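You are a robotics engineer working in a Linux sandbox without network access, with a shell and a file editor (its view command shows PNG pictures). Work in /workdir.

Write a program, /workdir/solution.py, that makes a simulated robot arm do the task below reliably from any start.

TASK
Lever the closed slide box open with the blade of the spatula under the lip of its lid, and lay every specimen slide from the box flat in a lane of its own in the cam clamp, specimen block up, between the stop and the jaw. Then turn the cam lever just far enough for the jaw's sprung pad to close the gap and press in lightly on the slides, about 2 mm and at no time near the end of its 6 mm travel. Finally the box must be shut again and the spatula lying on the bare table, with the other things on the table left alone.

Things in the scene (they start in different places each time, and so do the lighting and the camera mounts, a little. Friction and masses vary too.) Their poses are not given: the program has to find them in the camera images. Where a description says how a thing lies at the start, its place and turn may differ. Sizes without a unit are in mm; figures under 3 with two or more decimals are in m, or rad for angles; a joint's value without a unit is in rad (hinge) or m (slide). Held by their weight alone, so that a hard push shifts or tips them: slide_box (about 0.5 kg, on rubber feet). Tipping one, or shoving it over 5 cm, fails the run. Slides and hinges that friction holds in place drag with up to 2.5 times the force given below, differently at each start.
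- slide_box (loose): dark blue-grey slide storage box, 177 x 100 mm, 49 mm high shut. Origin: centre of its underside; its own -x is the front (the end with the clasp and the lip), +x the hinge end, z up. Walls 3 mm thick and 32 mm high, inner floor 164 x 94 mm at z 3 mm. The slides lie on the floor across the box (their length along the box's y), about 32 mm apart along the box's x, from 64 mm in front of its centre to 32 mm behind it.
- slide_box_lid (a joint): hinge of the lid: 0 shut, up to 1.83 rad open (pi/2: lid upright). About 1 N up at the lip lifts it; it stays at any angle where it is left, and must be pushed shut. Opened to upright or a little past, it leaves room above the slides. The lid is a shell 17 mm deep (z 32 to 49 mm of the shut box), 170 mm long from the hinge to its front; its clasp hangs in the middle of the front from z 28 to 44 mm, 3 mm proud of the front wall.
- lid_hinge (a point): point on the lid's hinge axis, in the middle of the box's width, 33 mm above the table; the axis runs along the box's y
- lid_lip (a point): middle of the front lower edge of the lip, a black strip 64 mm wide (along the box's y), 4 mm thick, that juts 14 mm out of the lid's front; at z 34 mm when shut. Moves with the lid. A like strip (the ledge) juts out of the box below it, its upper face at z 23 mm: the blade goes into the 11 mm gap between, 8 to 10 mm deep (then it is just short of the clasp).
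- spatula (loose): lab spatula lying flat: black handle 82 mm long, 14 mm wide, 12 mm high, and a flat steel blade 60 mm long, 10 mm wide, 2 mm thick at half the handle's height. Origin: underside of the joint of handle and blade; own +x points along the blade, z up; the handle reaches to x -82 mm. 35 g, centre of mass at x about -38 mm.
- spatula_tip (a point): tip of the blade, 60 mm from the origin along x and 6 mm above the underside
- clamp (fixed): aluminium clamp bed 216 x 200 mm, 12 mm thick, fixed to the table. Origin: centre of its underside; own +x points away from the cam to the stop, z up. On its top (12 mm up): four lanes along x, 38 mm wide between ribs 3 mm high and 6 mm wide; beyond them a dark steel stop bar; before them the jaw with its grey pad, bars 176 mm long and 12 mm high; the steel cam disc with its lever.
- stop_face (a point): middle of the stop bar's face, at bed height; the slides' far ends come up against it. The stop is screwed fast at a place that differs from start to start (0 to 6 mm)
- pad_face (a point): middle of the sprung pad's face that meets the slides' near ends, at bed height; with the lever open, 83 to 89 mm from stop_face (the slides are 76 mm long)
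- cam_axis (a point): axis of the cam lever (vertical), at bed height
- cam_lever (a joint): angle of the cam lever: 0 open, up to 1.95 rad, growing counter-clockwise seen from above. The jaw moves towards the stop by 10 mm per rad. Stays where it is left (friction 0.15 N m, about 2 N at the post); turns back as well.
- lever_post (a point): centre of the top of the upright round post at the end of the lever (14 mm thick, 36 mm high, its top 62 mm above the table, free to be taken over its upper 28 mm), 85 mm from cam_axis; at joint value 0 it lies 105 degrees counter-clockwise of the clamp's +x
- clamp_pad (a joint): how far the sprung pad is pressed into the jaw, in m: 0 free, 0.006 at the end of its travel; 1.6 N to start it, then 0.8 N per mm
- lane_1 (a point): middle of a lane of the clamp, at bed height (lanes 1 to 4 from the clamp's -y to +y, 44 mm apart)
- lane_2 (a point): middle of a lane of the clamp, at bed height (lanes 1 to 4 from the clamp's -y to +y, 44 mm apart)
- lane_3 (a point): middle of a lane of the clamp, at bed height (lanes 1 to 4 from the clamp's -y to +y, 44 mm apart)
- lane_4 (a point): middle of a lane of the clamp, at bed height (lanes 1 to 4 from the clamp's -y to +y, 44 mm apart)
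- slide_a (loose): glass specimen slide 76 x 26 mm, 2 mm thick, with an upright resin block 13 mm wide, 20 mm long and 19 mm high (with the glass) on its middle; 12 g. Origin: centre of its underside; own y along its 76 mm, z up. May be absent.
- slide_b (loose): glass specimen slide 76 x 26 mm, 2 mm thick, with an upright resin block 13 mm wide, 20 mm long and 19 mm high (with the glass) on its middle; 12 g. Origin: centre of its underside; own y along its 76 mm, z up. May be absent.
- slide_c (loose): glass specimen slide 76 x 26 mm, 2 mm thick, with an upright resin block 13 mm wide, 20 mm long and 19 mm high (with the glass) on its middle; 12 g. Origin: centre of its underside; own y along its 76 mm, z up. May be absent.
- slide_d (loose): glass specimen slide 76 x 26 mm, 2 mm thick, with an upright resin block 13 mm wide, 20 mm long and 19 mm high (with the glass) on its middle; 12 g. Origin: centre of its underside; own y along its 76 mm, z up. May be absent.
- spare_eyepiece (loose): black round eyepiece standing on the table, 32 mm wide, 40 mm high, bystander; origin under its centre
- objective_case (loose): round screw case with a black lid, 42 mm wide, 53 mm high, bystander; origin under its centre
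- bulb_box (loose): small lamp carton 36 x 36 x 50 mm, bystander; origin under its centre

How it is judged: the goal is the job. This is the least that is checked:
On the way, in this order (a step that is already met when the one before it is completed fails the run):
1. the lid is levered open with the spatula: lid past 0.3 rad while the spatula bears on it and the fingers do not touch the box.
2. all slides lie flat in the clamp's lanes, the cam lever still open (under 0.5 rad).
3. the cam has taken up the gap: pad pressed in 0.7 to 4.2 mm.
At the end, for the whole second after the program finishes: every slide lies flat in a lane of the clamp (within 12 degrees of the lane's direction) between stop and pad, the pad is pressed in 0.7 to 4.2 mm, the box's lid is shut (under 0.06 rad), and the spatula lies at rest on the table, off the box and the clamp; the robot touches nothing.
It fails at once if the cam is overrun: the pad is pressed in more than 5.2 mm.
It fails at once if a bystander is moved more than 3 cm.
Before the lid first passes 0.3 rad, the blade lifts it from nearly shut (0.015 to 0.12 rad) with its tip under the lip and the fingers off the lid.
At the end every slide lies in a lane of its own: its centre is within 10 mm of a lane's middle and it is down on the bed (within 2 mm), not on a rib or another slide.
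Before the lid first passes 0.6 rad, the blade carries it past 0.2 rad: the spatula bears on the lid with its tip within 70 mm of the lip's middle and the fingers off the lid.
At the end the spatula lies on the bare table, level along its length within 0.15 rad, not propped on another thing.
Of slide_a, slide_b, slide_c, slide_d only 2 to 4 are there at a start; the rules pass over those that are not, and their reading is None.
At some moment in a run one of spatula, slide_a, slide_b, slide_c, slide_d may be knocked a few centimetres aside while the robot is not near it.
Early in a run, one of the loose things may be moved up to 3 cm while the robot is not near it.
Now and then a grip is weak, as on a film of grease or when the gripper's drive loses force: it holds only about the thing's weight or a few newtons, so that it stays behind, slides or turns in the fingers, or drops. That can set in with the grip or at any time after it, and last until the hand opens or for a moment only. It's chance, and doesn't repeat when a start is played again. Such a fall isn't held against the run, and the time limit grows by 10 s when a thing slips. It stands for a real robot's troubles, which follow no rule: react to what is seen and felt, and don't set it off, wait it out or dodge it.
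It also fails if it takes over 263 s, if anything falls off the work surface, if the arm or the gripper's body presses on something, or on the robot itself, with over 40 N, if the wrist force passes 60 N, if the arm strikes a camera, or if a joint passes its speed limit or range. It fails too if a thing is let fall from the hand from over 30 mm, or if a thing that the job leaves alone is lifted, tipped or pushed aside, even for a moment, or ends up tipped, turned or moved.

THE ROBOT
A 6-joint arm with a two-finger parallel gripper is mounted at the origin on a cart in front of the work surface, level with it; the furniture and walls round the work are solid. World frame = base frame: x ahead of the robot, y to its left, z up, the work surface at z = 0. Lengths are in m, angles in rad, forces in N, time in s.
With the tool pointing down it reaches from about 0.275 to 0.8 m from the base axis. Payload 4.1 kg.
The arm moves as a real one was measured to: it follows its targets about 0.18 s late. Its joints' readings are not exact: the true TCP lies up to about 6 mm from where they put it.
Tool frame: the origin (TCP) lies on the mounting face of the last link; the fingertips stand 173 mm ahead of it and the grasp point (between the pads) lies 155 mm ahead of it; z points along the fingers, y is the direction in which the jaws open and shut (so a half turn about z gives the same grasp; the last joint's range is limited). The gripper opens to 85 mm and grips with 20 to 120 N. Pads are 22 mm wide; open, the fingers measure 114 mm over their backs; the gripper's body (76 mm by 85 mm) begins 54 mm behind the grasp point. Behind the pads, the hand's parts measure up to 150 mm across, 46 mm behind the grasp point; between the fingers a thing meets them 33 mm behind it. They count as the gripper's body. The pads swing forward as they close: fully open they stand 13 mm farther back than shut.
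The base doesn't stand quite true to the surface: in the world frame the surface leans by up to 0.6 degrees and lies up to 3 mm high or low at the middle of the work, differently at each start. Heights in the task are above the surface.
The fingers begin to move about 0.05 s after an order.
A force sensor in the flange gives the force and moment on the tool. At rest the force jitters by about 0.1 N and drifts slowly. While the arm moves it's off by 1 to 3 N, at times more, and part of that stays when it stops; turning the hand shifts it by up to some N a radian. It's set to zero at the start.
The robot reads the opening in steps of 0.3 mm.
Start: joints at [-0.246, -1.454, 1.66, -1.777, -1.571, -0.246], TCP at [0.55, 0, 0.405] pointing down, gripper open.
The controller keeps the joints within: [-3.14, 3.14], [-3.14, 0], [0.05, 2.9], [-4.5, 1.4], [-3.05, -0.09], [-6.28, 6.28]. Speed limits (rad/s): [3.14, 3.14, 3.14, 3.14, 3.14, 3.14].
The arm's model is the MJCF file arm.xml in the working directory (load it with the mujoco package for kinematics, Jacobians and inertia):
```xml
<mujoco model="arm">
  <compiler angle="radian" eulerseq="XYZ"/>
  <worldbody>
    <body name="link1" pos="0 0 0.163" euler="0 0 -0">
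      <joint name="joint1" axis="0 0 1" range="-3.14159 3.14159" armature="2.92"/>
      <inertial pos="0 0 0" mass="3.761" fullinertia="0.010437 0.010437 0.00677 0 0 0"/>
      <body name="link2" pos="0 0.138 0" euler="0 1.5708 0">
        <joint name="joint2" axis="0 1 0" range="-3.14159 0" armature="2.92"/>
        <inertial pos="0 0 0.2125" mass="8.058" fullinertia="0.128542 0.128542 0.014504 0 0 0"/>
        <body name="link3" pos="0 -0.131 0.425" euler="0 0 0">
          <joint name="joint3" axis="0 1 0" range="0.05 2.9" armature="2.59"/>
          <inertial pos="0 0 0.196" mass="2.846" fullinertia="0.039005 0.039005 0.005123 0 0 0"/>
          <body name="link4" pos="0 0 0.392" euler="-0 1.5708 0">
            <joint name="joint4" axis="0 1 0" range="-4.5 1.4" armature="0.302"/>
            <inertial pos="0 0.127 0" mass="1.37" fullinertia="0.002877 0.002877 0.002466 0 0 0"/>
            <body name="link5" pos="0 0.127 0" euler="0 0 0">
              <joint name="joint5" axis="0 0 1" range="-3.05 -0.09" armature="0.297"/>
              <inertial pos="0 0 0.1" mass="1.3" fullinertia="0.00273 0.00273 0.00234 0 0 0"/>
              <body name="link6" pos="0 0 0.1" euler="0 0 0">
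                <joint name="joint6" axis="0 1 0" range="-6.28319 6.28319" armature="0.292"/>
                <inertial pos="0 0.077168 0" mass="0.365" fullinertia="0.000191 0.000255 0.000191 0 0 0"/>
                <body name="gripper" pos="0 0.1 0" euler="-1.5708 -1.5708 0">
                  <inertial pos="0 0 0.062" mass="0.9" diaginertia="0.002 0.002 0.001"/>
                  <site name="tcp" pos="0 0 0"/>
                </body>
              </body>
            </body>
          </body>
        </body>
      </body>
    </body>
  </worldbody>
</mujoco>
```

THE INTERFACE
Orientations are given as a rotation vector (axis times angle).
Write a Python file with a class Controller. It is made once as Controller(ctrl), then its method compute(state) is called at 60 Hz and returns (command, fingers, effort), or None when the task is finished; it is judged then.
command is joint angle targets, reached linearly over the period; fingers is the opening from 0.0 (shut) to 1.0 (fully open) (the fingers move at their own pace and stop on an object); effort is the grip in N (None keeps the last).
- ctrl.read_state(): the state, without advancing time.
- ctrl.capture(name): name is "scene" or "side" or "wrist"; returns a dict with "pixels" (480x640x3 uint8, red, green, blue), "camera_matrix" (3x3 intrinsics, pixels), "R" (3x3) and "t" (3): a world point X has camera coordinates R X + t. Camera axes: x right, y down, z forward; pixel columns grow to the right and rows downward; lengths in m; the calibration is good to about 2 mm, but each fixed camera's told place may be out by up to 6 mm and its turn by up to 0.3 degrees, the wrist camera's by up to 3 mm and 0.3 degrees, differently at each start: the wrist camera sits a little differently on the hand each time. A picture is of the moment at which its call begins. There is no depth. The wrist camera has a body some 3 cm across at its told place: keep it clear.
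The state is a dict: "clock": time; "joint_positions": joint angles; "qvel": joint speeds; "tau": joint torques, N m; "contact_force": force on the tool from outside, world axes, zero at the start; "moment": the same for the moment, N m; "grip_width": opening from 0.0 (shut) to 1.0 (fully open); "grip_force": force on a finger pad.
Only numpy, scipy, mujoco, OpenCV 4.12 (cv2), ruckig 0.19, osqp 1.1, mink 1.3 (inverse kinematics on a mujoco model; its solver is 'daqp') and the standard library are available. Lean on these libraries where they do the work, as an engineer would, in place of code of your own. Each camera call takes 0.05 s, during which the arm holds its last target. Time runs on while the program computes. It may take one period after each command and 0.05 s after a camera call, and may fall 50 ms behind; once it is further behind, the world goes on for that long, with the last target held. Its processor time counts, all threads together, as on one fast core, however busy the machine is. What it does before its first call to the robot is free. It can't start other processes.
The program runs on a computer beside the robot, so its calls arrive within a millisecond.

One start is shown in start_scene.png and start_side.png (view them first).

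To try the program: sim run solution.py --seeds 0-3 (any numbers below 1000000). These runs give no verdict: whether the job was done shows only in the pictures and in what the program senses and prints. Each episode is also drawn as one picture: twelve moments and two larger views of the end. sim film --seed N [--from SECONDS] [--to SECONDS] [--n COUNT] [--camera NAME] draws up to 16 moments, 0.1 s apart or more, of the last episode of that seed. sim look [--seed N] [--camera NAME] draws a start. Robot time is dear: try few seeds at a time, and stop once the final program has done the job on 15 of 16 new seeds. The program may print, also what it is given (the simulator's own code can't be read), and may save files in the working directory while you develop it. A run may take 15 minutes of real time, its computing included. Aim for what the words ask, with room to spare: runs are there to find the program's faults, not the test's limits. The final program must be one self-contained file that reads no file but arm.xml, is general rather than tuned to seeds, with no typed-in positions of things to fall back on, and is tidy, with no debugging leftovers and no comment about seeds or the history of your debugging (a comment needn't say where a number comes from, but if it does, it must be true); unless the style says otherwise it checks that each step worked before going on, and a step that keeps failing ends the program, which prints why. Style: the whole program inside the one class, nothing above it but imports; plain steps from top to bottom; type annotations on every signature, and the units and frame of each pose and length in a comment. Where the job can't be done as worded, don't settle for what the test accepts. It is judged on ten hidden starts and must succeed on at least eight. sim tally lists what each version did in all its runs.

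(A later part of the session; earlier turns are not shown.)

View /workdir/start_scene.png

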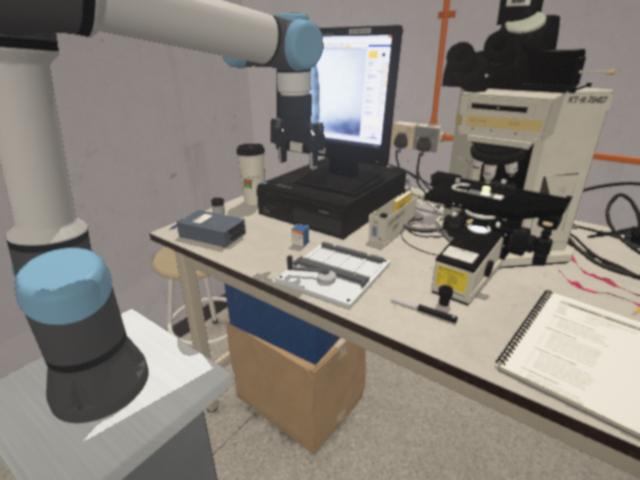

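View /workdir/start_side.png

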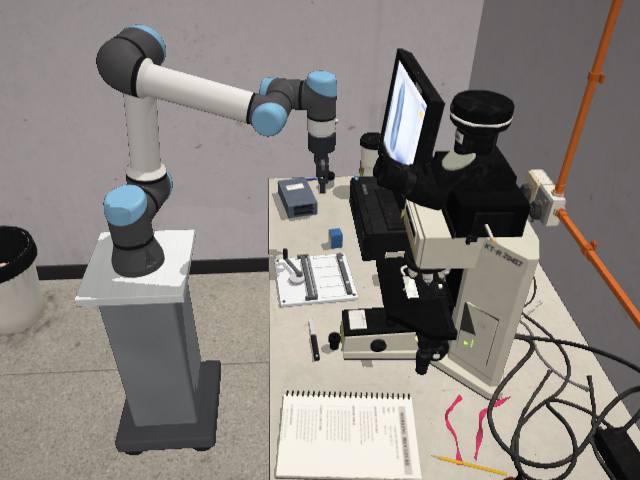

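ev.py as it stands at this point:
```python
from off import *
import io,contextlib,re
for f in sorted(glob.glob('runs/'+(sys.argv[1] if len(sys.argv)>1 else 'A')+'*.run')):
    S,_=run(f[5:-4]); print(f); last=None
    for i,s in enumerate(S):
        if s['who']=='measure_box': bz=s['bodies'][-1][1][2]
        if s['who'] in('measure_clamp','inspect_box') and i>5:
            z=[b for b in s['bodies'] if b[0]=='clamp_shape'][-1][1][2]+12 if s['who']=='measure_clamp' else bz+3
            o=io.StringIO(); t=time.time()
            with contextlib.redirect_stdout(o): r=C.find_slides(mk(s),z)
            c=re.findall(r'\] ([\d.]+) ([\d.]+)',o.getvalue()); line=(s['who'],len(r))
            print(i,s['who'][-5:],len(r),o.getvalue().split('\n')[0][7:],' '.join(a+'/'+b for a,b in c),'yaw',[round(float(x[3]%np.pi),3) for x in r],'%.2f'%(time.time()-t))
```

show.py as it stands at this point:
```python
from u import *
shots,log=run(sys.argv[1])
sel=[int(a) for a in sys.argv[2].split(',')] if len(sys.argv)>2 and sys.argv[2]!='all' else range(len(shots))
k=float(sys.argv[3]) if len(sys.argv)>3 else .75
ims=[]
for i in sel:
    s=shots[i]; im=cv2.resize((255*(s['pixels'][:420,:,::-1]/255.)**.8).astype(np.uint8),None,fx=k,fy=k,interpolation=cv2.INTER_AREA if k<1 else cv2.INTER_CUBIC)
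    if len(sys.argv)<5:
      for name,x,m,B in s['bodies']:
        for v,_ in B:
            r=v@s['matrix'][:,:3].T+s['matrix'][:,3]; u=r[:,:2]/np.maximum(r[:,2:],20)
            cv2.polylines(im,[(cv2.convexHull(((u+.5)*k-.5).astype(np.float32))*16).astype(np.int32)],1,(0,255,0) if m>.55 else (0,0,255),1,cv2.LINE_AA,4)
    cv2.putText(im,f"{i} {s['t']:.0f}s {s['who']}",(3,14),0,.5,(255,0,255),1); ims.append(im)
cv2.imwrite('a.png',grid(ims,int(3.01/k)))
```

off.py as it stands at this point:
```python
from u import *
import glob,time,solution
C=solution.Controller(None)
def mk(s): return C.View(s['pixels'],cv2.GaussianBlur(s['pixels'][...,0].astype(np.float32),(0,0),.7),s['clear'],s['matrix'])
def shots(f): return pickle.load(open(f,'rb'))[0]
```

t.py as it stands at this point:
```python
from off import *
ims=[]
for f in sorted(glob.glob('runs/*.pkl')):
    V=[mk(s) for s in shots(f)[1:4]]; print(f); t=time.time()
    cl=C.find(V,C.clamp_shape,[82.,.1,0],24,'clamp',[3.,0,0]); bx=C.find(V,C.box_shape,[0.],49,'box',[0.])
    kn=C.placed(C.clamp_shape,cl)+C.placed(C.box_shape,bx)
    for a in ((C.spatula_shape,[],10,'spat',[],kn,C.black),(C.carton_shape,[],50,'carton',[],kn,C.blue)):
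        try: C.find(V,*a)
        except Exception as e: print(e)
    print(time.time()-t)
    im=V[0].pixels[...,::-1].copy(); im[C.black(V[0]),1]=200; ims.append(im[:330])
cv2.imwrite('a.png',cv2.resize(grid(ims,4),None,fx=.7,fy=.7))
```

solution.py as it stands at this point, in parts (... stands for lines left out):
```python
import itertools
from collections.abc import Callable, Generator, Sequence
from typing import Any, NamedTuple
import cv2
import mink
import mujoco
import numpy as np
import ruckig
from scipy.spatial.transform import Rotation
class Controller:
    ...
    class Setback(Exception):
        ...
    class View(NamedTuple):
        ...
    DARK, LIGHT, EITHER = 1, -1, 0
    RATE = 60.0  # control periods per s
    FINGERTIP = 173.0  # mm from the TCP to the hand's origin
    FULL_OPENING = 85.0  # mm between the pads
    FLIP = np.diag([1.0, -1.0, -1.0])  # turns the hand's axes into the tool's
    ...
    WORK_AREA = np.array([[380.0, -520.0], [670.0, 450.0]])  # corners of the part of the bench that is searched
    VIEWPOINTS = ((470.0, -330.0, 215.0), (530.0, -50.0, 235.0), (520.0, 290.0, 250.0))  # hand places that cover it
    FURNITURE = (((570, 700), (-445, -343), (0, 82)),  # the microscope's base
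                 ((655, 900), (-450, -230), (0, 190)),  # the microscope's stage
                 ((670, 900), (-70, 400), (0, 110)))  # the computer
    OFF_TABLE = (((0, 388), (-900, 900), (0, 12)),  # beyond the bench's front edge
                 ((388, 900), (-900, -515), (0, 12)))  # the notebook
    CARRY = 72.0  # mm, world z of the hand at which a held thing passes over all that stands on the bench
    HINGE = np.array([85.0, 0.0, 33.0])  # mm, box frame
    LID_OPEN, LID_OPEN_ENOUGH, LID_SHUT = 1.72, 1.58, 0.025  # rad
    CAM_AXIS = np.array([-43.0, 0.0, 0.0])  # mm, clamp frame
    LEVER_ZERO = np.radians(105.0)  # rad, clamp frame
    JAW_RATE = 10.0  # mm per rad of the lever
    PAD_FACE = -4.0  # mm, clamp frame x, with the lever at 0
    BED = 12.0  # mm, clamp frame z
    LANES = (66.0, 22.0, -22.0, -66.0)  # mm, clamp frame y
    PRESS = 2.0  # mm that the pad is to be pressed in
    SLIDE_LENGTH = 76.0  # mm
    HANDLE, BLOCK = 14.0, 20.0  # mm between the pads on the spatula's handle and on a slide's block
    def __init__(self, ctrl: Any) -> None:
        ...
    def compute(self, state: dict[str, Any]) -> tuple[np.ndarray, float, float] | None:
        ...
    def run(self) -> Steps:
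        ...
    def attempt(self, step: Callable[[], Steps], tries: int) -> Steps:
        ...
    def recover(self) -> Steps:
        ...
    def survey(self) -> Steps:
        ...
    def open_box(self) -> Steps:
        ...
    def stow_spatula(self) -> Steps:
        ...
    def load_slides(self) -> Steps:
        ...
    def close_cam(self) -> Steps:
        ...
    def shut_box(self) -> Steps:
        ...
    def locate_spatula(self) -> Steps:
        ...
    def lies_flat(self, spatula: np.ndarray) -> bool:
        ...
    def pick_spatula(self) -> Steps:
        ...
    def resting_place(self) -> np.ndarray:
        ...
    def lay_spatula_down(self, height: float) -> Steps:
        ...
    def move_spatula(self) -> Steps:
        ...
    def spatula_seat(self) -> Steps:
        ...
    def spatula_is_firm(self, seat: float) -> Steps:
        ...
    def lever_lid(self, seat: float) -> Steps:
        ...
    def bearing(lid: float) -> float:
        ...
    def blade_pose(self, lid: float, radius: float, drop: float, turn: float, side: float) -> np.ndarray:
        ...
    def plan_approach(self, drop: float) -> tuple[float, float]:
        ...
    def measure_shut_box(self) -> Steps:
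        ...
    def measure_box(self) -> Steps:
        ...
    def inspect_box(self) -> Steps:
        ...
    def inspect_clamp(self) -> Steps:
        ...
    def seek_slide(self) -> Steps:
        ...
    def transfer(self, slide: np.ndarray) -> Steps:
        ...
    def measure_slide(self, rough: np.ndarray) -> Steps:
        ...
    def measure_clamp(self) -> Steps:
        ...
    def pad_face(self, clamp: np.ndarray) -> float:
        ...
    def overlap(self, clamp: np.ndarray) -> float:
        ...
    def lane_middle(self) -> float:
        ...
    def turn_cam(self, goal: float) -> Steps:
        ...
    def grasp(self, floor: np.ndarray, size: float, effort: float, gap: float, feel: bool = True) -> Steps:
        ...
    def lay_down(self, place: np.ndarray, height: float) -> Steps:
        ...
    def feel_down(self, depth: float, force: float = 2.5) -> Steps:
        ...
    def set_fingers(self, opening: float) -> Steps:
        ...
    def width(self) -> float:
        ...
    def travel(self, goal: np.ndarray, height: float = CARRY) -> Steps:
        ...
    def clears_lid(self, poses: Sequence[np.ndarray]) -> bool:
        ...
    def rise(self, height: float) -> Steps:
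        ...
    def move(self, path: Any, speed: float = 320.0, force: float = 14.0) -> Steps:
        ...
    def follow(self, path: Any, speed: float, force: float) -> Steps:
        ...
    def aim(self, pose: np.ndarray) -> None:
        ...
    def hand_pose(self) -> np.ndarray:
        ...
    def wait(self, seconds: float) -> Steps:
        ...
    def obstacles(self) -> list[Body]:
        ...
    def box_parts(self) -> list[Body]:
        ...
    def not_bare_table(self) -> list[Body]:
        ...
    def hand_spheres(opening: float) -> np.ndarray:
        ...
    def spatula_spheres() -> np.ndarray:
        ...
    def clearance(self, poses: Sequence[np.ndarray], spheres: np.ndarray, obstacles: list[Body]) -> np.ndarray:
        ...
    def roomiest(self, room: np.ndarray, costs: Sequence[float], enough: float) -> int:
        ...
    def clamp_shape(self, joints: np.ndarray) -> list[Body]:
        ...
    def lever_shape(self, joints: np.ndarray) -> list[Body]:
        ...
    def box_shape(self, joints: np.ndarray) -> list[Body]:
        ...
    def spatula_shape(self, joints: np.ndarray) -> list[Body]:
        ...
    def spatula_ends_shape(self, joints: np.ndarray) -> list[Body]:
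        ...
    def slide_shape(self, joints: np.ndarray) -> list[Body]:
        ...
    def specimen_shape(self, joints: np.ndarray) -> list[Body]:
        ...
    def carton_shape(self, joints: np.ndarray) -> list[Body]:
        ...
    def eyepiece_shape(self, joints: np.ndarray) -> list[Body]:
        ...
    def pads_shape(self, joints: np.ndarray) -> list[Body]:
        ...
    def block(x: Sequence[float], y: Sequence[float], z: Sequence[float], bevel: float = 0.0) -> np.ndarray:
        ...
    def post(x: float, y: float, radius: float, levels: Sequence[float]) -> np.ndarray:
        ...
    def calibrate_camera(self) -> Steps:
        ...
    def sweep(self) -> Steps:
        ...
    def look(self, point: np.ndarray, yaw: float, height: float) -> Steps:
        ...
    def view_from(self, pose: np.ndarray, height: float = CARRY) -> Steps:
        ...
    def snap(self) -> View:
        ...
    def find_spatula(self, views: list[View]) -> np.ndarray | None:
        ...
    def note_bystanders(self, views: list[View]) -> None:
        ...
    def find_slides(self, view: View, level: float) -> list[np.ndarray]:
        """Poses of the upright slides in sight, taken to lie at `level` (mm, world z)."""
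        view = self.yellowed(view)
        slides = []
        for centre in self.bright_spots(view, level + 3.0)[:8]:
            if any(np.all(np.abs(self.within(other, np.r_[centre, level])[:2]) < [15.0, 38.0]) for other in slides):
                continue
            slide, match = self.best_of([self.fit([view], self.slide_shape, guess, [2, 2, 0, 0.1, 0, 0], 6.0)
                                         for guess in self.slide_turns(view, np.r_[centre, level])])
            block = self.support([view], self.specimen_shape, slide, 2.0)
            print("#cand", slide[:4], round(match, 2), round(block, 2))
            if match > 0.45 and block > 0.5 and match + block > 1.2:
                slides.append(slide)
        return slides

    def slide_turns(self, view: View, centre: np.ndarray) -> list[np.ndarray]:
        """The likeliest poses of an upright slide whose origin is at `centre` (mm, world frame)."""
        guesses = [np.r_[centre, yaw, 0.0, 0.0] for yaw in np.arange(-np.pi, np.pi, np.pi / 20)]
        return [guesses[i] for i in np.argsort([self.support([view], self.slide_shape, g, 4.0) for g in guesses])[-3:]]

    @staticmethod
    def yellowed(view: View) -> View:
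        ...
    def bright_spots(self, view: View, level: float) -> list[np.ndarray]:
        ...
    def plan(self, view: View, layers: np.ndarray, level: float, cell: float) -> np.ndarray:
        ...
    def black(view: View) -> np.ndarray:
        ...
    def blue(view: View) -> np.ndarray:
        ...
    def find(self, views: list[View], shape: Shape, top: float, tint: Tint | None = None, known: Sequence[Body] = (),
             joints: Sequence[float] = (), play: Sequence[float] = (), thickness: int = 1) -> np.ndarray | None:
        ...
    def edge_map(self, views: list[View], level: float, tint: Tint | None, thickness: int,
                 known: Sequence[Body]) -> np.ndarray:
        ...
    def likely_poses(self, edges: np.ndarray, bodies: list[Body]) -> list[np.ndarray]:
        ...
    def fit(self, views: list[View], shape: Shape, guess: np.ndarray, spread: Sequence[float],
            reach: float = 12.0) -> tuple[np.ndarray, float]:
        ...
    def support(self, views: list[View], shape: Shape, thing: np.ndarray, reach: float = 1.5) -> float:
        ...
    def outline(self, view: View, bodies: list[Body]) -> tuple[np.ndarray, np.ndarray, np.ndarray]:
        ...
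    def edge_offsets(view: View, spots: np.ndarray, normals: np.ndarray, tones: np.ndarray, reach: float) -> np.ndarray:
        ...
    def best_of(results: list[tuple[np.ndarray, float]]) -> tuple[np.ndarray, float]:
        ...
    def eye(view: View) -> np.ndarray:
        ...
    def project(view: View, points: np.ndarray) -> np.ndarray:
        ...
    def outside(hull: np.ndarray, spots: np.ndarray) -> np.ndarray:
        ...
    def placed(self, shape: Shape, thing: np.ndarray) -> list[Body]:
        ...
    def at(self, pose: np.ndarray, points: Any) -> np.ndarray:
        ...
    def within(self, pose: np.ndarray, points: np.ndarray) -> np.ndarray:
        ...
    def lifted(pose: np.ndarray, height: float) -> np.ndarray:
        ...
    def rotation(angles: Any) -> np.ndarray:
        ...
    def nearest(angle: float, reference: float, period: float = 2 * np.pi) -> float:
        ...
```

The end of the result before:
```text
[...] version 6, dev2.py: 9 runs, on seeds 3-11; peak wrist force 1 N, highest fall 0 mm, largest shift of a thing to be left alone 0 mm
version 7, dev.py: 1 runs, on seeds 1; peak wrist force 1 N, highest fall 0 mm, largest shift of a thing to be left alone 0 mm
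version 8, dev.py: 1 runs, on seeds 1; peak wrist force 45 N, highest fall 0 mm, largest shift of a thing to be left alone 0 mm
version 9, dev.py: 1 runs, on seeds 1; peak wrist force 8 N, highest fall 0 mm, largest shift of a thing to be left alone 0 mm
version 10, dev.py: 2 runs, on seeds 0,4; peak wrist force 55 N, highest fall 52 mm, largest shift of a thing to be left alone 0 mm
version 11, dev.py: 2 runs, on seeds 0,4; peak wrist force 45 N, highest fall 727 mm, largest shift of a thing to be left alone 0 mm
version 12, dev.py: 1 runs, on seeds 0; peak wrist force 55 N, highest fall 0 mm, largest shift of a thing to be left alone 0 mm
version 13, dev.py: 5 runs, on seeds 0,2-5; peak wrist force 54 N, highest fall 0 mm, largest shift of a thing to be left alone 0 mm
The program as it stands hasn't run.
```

```bash
cd /workdir && ls -la runs; python ev.py A34942; python show.py A34942 15 2 x
```

View /workdir/a.png

```text
total 553560
drwxr-xr-x 2 agent agent     4096 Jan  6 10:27 .
drwxr-xr-x 5 agent agent     4096 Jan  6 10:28 ..
-rw-r--r-- 1 agent agent  4963050 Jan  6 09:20 34230.pkl
-rw-r--r-- 1 agent agent  4963050 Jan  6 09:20 34803.pkl
-rw-r--r-- 1 agent agent  4963050 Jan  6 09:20 34918.pkl
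-rw-r--r-- 1 agent agent  4963050 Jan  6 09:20 34942.pkl
-rw-r--r-- 1 agent agent 33942391 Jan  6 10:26 34942.run
-rw-r--r-- 1 agent agent 39366633 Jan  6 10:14 35432.run
-rw-r--r-- 1 agent agent  4963050 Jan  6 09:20 35532.pkl
-rw-r--r-- 1 agent agent 33918046 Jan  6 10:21 35532.run
-rw-r--r-- 1 agent agent 11250410 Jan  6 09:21 35893.pkl
-rw-r--r-- 1 agent agent 21694593 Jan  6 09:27 35893.run
-rw-r--r-- 1 agent agent  4963050 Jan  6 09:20 35950.pkl
-rw-r--r-- 1 agent agent  4963050 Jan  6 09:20 35971.pkl
-rw-r--r-- 1 agent agent 67108864 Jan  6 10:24 35971.run
-rw-r--r-- 1 agent agent  4963050 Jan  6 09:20 35995.pkl
-rw-r--r-- 1 agent agent  4963050 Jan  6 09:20 36186.pkl
-rw-r--r-- 1 agent agent 48306432 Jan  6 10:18 36328.run
-rw-r--r-- 1 agent agent 33942391 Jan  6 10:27 A34942.run
-rw-r--r-- 1 agent agent 39366633 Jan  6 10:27 A35432.run
-rw-r--r-- 1 agent agent 33918046 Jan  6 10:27 A35532.run
-rw-r--r-- 1 agent agent 67108864 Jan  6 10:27 A35971.run
-rw-r--r-- 1 agent agent 48306432 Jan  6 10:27 A36328.run
-rw-r--r-- 1 agent agent 43905684 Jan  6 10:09 s0a.run
runs/A34942.run
15 t_box 1 [58. 52. 13.  6.  2.] 0.85/0.81 0.64/0.31 0.41/0.37 0.18/0.31 yaw [1.521] 0.28
16 clamp 1 [17.  8.  5.  2.] 0.83/0.83 0.39/0.39 0.15/0.25 0.33/0.45 yaw [1.67] 0.22
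17 t_box 1 [58.  5.] 0.84/0.81 yaw [1.521] 0.07
18 clamp 2 [18. 17.  9.  5.  4.  4.] 0.82/0.84 0.81/0.82 0.41/0.39 0.34/0.42 0.27/0.18 0.18/0.26 yaw [1.674, 1.679] 0.32
19 t_box 0 [2.] 0.2/0.34 yaw [] 0.07
20 clamp 2 [20. 18.  8.  7.  6.  3.] 0.82/0.83 0.81/0.83 0.16/0.15 0.39/0.43 0.32/0.42 0.29/0.22 yaw [1.676, 1.683] 0.32
21 clamp 2 [21. 20. 19. 18. 17.  5.  3.] 0.3/0.23 0.84/0.84 0.31/0.18 0.81/0.82 0.33/0.53 0.16/0.25 0.37/0.39 yaw [1.68, 1.681] 0.37
25 clamp 2 [22. 19. 18. 18. 15.  9.  2.] 0.29/0.22 0.85/0.82 0.8/0.82 0.26/0.26 0.26/0.18 0.17/0.28 0.38/0.43 yaw [1.676, 1.681] 0.37
```

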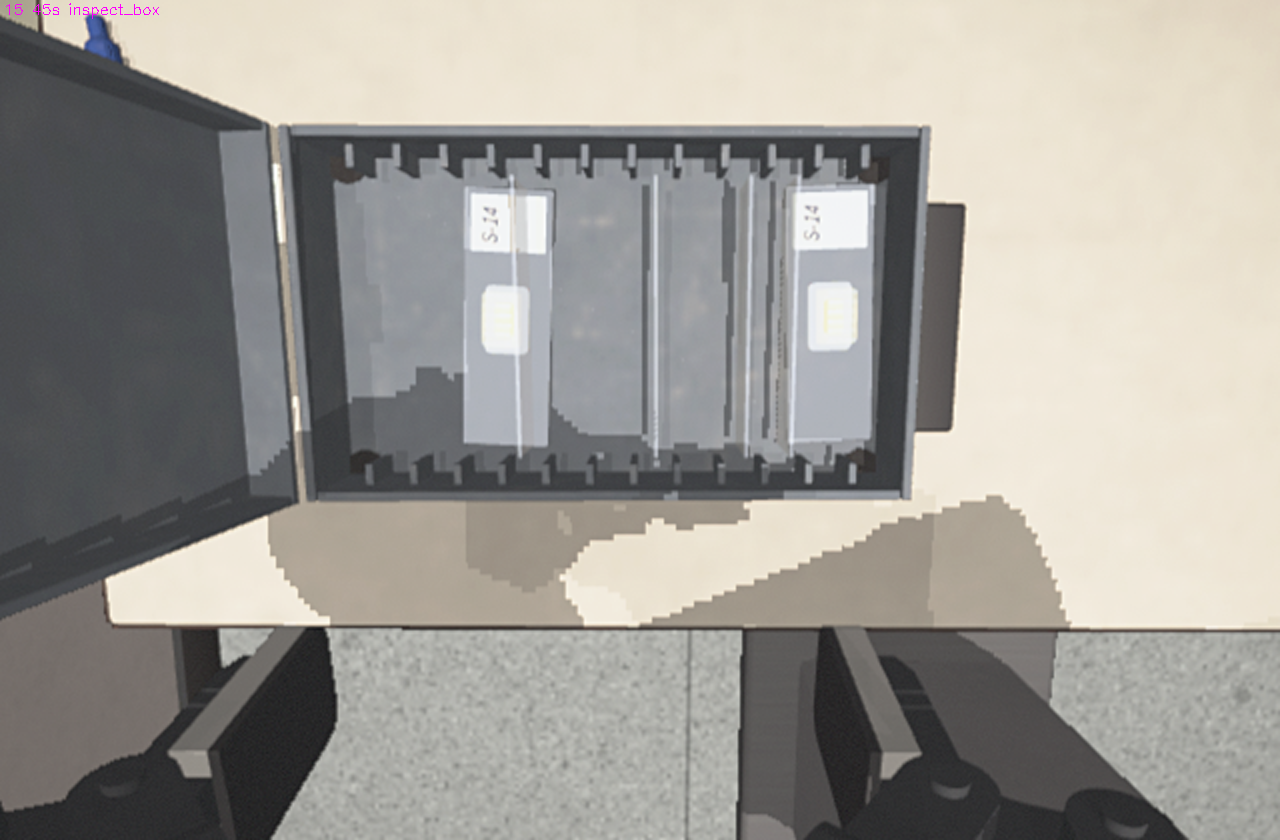

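```bash
cd /workdir && cat > t.py <<'E'
from off import *
S,_=run('A34942'); s=S[15]
bz=[x for x in S[:15] if x['who']=='measure_box'][-1]['bodies'][-1][1][2]
v=C.yellowed(mk(s)); lv=bz+3
for c in C.bright_spots(v,lv+3)[:2]:
    print('c',c)
    for g in C.slide_turns(v,np.r_[c,lv]):
        for reach in (6.,4.):
            r,m=C.fit([v],C.slide_shape,g,[2,2,0,.1,0,0],reach); print(g[3].round(2),reach,r[:4],round(m,2),round(C.support([v],C.specimen_shape,r,2.),2))
        g2,_=C.fit([v],C.specimen_shape,g,[2,2,0,0,0,0],6.)
        r,m=C.fit([v],C.slide_shape,g2,[1,1,0,.1,0,0],4.); print('   blockfirst',g2[:2],r[:4],round(m,2),round(C.support([v],C.specimen_shape,r,2.),2))
E
python t.py
```

```text
#spots [58. 52. 13.  6.  2.]
c [493. 335.]
1.41 6.0 [493.0739 333.5962   5.8637   1.5211] 0.85 0.81
1.41 4.0 [493.0627 333.5878   5.8637   1.5118] 0.85 0.81
   blockfirst [493.173  333.3542] [493.1001 333.3159   5.8637   1.4784] 0.63 0.82
-1.57 6.0 [493.0416 333.6555   5.8637  -1.6161] 0.58 0.8
-1.57 4.0 [493.0651 333.7198   5.8637  -1.6142] 0.59 0.79
   blockfirst [493.1324 333.3214] [493.0562 333.5271   5.8637  -1.6123] 0.59 0.81
1.57 6.0 [493.073  333.6661   5.8637   1.525 ] 0.83 0.8
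1.57 4.0 [493.1137 334.0283   5.8637   1.5412] 0.66 0.71
   blockfirst [493.1324 333.3214] [493.0711 333.6162   5.8637   1.5239] 0.84 0.8
c [494. 235.]
1.73 6.0 [494.4229 235.9856   5.8637   1.6667] 0.59 0.8
1.73 4.0 [494.3737 235.6346   5.8637   1.6873] 0.57 0.71
   blockfirst [494.4914 236.1367] [494.4641 236.2834   5.8637   1.6887] 0.61 0.81
-1.57 6.0 [494.21   234.5145   5.8637  -1.5722] 0.57 0.3
-1.57 4.0 [494.2192 234.5282   5.8637  -1.5724] 0.57 0.3
   blockfirst [494.4158 236.2856] [494.3812 236.1681   5.8637  -1.5381] 0.63 0.83
1.57 6.0 [494.3244 234.6512   5.8637   1.5789] 0.64 0.31
1.57 4.0 [494.3011 234.6068   5.8637   1.5758] 0.63 0.3
   blockfirst [494.4158 236.2856] [494.3199 236.0632   5.8637   1.6039] 0.83 0.83
```

```bash
cd /workdir && python - <<'E'
s=open('solution.py').read()
a=s.index("            slide, match = self.best_of([self.fit([view], self.slide_shape, guess, [2, 2, 0, 0.1, 0, 0], 6.0)")
b=s.index("    def slide_turns")
s=s[:a]+'''            slide, match = self.best_of([self.fit_slide(view, guess)
                                         for guess in self.slide_turns(view, np.r_[centre, level])])
            print("#cand", slide[:4], round(match, 2), round(self.support([view], self.specimen_shape, slide, 2.0), 2))
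            if match > 0.6:
                slides.append(slide)
        return slides

    def fit_slide(self, view: View, guess: np.ndarray) -> tuple[np.ndarray, float]:
        """A slide's pose, centred on its block and turned by its glass, and the mean support of the two."""
        centred, _ = self.fit([view], self.specimen_shape, guess, [2, 2, 0, 0, 0, 0], 6.0)
        slide, match = self.fit([view], self.slide_shape, centred, [0.3, 0.3, 0, 0.1, 0, 0], 6.0)
        return slide, (match + self.support([view], self.specimen_shape, slide, 2.0)) / 2

'''+s[b:]
open('solution.py','w').write(s)
E
python ev.py A | cut -c1-230
```

```text
runs/A34942.run
15 t_box 2 [58. 52. 13.  6.  2.] 0.84/0.81 0.82/0.83 0.28/0.36 yaw [1.518, 1.604] 0.41
16 clamp 1 [17.  8.  5.  2.] 0.83/0.84 0.42/0.4 0.19/0.24 0.42/0.53 yaw [1.682] 0.47
17 t_box 1 [58.  5.] 0.83/0.81 yaw [1.517] 0.09
18 clamp 2 [18. 17.  9.  5.  4.  4.] 0.83/0.84 0.82/0.82 0.41/0.41 0.43/0.53 0.31/0.33 0.25/0.34 yaw [1.676, 1.681] 0.45
19 t_box 0 [2.] 0.28/0.36 yaw [] 0.12
20 clamp 2 [20. 18.  8.  7.  6.  3.] 0.83/0.83 0.82/0.83 0.22/0.28 0.44/0.45 0.46/0.58 0.27/0.28 yaw [1.684, 1.684] 0.49
21 clamp 2 [21. 20. 19. 18. 17.  5.  3.] 0.31/0.36 0.84/0.84 0.25/0.23 0.81/0.82 0.43/0.55 0.21/0.27 0.34/0.43 yaw [1.684, 1.685] 0.46
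25 clamp 2 [22. 19. 18. 18. 15.  9.  2.] 0.28/0.32 0.84/0.83 0.81/0.83 0.26/0.28 0.24/0.2 0.23/0.29 0.34/0.45 yaw [1.683, 1.683] 0.46
runs/A35432.run
15 t_box 3 [64. 24. 16.  7.  3.] 0.34/0.47 0.81/0.81 0.82/0.85 0.67/0.6 yaw [1.312, 1.329, 1.356] 0.29
16 clamp 1 [19.  3.] 0.82/0.85 yaw [1.711] 0.08
17 t_box 2 [68. 23. 16.  3.] 0.3/0.38 0.8/0.81 0.82/0.85 0.31/0.34 yaw [1.312, 1.334] 0.40
18 clamp 2 [35. 20.  3.] 0.86/0.85 0.81/0.85 yaw [1.716, 1.712] 0.24
19 t_box 1 [68. 23.  3.] 0.29/0.37 0.8/0.81 0.31/0.34 yaw [1.312] 0.21
20 clamp 3 [35. 23. 19.  3.] 0.86/0.85 0.83/0.87 0.81/0.85 yaw [1.716, 1.714, 1.711] 0.21
21 t_box 0 [68.  3.] 0.3/0.38 0.31/0.34 yaw [] 0.15
22 clamp 3 [35. 21. 20.  2.] 0.85/0.85 0.84/0.87 0.8/0.85 yaw [1.715, 1.712, 1.711] 0.21
23 clamp 3 [35. 22. 20.  7.  2.] 0.86/0.85 0.84/0.87 0.83/0.85 0.35/0.42 yaw [1.714, 1.712, 1.71] 0.31
29 clamp 3 [34. 20. 19.  7.  3.] 0.86/0.85 0.84/0.88 0.84/0.85 0.36/0.42 yaw [1.714, 1.712, 1.709] 0.29
runs/A35532.run
15 t_box 2 [30. 19.  2.] 0.82/0.84 0.78/0.81 yaw [1.585, 1.693] 0.16
16 clamp 1 [40. 32. 24.] 0.25/0.28 0.39/0.44 0.86/0.84 yaw [1.649] 0.26
17 t_box 1 [19.] 0.78/0.82 yaw [1.693] 0.10
18 clamp 2 [39. 33. 24. 17.] 0.37/0.47 0.23/0.24 0.86/0.84 0.79/0.84 yaw [1.649, 1.653] 0.29
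19 t_box 0 []  yaw [] 0.02
20 clamp 2 [41. 37. 24. 16.] 0.38/0.43 0.25/0.27 0.87/0.85 0.76/0.84 yaw [1.649, 1.66] 0.31
21 clamp 2 [41. 37. 23. 17.] 0.35/0.44 0.23/0.26 0.86/0.85 0.79/0.85 yaw [1.645, 1.657] 0.29
25 clamp 2 [43. 39. 23. 16.] 0.36/0.49 0.25/0.31 0.87/0.85 0.78/0.85 yaw [1.647, 1.659] 0.28
runs/A35971.run
15 t_box 2 [56. 44. 23. 14. 11.  3.] 0.83/0.81 0.82/0.81 0.26/0.28 0.32/0.33 yaw [1.393, 1.381] 0.30
18 clamp 1 [27. 23.] 0.79/0.84 0.43/0.54 yaw [1.702] 0.16
19 t_box 1 [56. 14. 13.  3.] 0.83/0.81 0.33/0.32 0.33/0.37 yaw [1.393] 0.22
20 clamp 2 [27. 23. 13.] 0.8/0.83 0.44/0.55 0.79/0.84 yaw [1.704, 1.712] 0.22
21 t_box 0 [14. 13.] 0.28/0.27 0.32/0.35 yaw [] 0.16
25 clamp 2 [27. 20. 13.] 0.8/0.85 0.44/0.55 0.81/0.84 yaw [1.707, 1.709] 0.22
26 t_box 0 [14. 13.] 0.3/0.27 0.32/0.35 yaw [] 0.15
30 clamp 2 [27. 21. 13.] 0.8/0.84 0.43/0.53 0.81/0.84 yaw [1.705, 1.71] 0.21
31 t_box 0 [14. 13.] 0.29/0.27 0.34/0.37 yaw [] 0.15
35 clamp 2 [27. 21. 13.] 0.8/0.84 0.38/0.45 0.81/0.84 yaw [1.706, 1.71] 0.22
36 t_box 0 [14. 13.] 0.28/0.27 0.32/0.35 yaw [] 0.15
40 clamp 2 [27. 21. 13.] 0.8/0.84 0.42/0.52 0.81/0.84 yaw [1.706, 1.709] 0.23
41 t_box 0 [14. 13.] 0.29/0.28 0.33/0.35 yaw [] 0.15
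45 clamp 2 [27. 21. 13.] 0.8/0.84 0.45/0.56 0.81/0.84 yaw [1.706, 1.709] 0.21
46 t_box 0 [14. 13.] 0.31/0.32 0.33/0.37 yaw [] 0.15
50 clamp 2 [27. 21. 13.] 0.8/0.84 0.42/0.53 0.81/0.84 yaw [1.706, 1.71] 0.22
51 t_box 0 [14. 13.] 0.28/0.27 0.33/0.35 yaw [] 0.15
runs/A36328.run
15 t_box 4 [63. 34. 33. 16. 15. 13. 13.  9.  5.] 0.21/0.28 0.79/0.82 0.8/0.85 0.8/0.86 0.39/0.44 0.81/0.83 0.27/0.28 yaw [1.529, 1.477, 1.484, 1.486] 0.51
18 clamp 1 [15. 11. 11. 10.] 0.39/0.45 0.65/0.75 0.34/0.46 yaw [1.602] 0.22
19 t_box 3 [47. 33. 33. 15. 14.  5.  4.] 0.21/0.28 0.79/0.82 0.8/0.85 0.8/0.84 0.27/0.28 yaw [1.53, 1.478, 1.473] 0.36
22 clamp 1 [13. 11.  9.  9.] 0.4/0.52 0.67/0.65 0.43/0.58 yaw [1.627] 0.22
23 t_box 3 [47. 33. 33. 15. 14.  5.  4.] 0.22/0.28 0.79/0.82 0.79/0.85 0.36/0.35 0.82/0.86 0.27/0.28 yaw [1.53, 1.479, 1.458] 0.43
24 clamp 1 [12. 10.  9.  8.] 0.4/0.45 0.35/0.45 0.37/0.4 0.68/0.67 yaw [1.624] 0.28
25 t_box 3 [47. 33. 33. 15. 14.  5.  4.] 0.2/0.27 0.79/0.82 0.79/0.85 0.36/0.33 0.8/0.84 0.27/0.28 yaw [1.529, 1.478, 1.455] 0.45
28 clamp 1 [12.  9.  9.  8.] 0.41/0.52 0.37/0.47 0.38/0.4 0.66/0.64 yaw [1.622] 0.28
29 t_box 3 [47. 33. 33. 15. 14.  4.  4.] 0.21/0.29 0.79/0.82 0.79/0.85 0.37/0.33 0.81/0.84 0.27/0.28 yaw [1.53, 1.478, 1.445] 0.43
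30 clamp 1 [12.  9.  9.  8.] 0.39/0.45 0.35/0.45 0.38/0.4 0.66/0.65 yaw [1.626] 0.28
31 t_box 3 [47. 33. 33. 15. 14.  4.  4.] 0.21/0.28 0.79/0.82 0.8/0.85 0.36/0.35 0.8/0.84 0.27/0.28 yaw [1.53, 1.478, 1.431] 0.45
32 clamp 1 [13.  9.  9.  8.] 0.41/0.52 0.36/0.46 0.37/0.4 0.69/0.68 yaw [1.626] 0.29
33 t_box 3 [47. 33. 33. 14. 14.  4.  4.] 0.22/0.28 0.79/0.82 0.8/0.85 0.36/0.38 0.81/0.86 0.27/0.28 yaw [1.529, 1.478, 1.428] 0.46
34 clamp 1 [12.  9.  9.  9.] 0.4/0.52 0.36/0.45 0.71/0.76 yaw [1.626] 0.22
35 t_box 3 [47. 33. 33. 13. 13.  4.  4.] 0.21/0.28 0.79/0.82 0.8/0.85 0.81/0.86 0.27/0.28 yaw [1.529, 1.478, 1.425] 0.38
```

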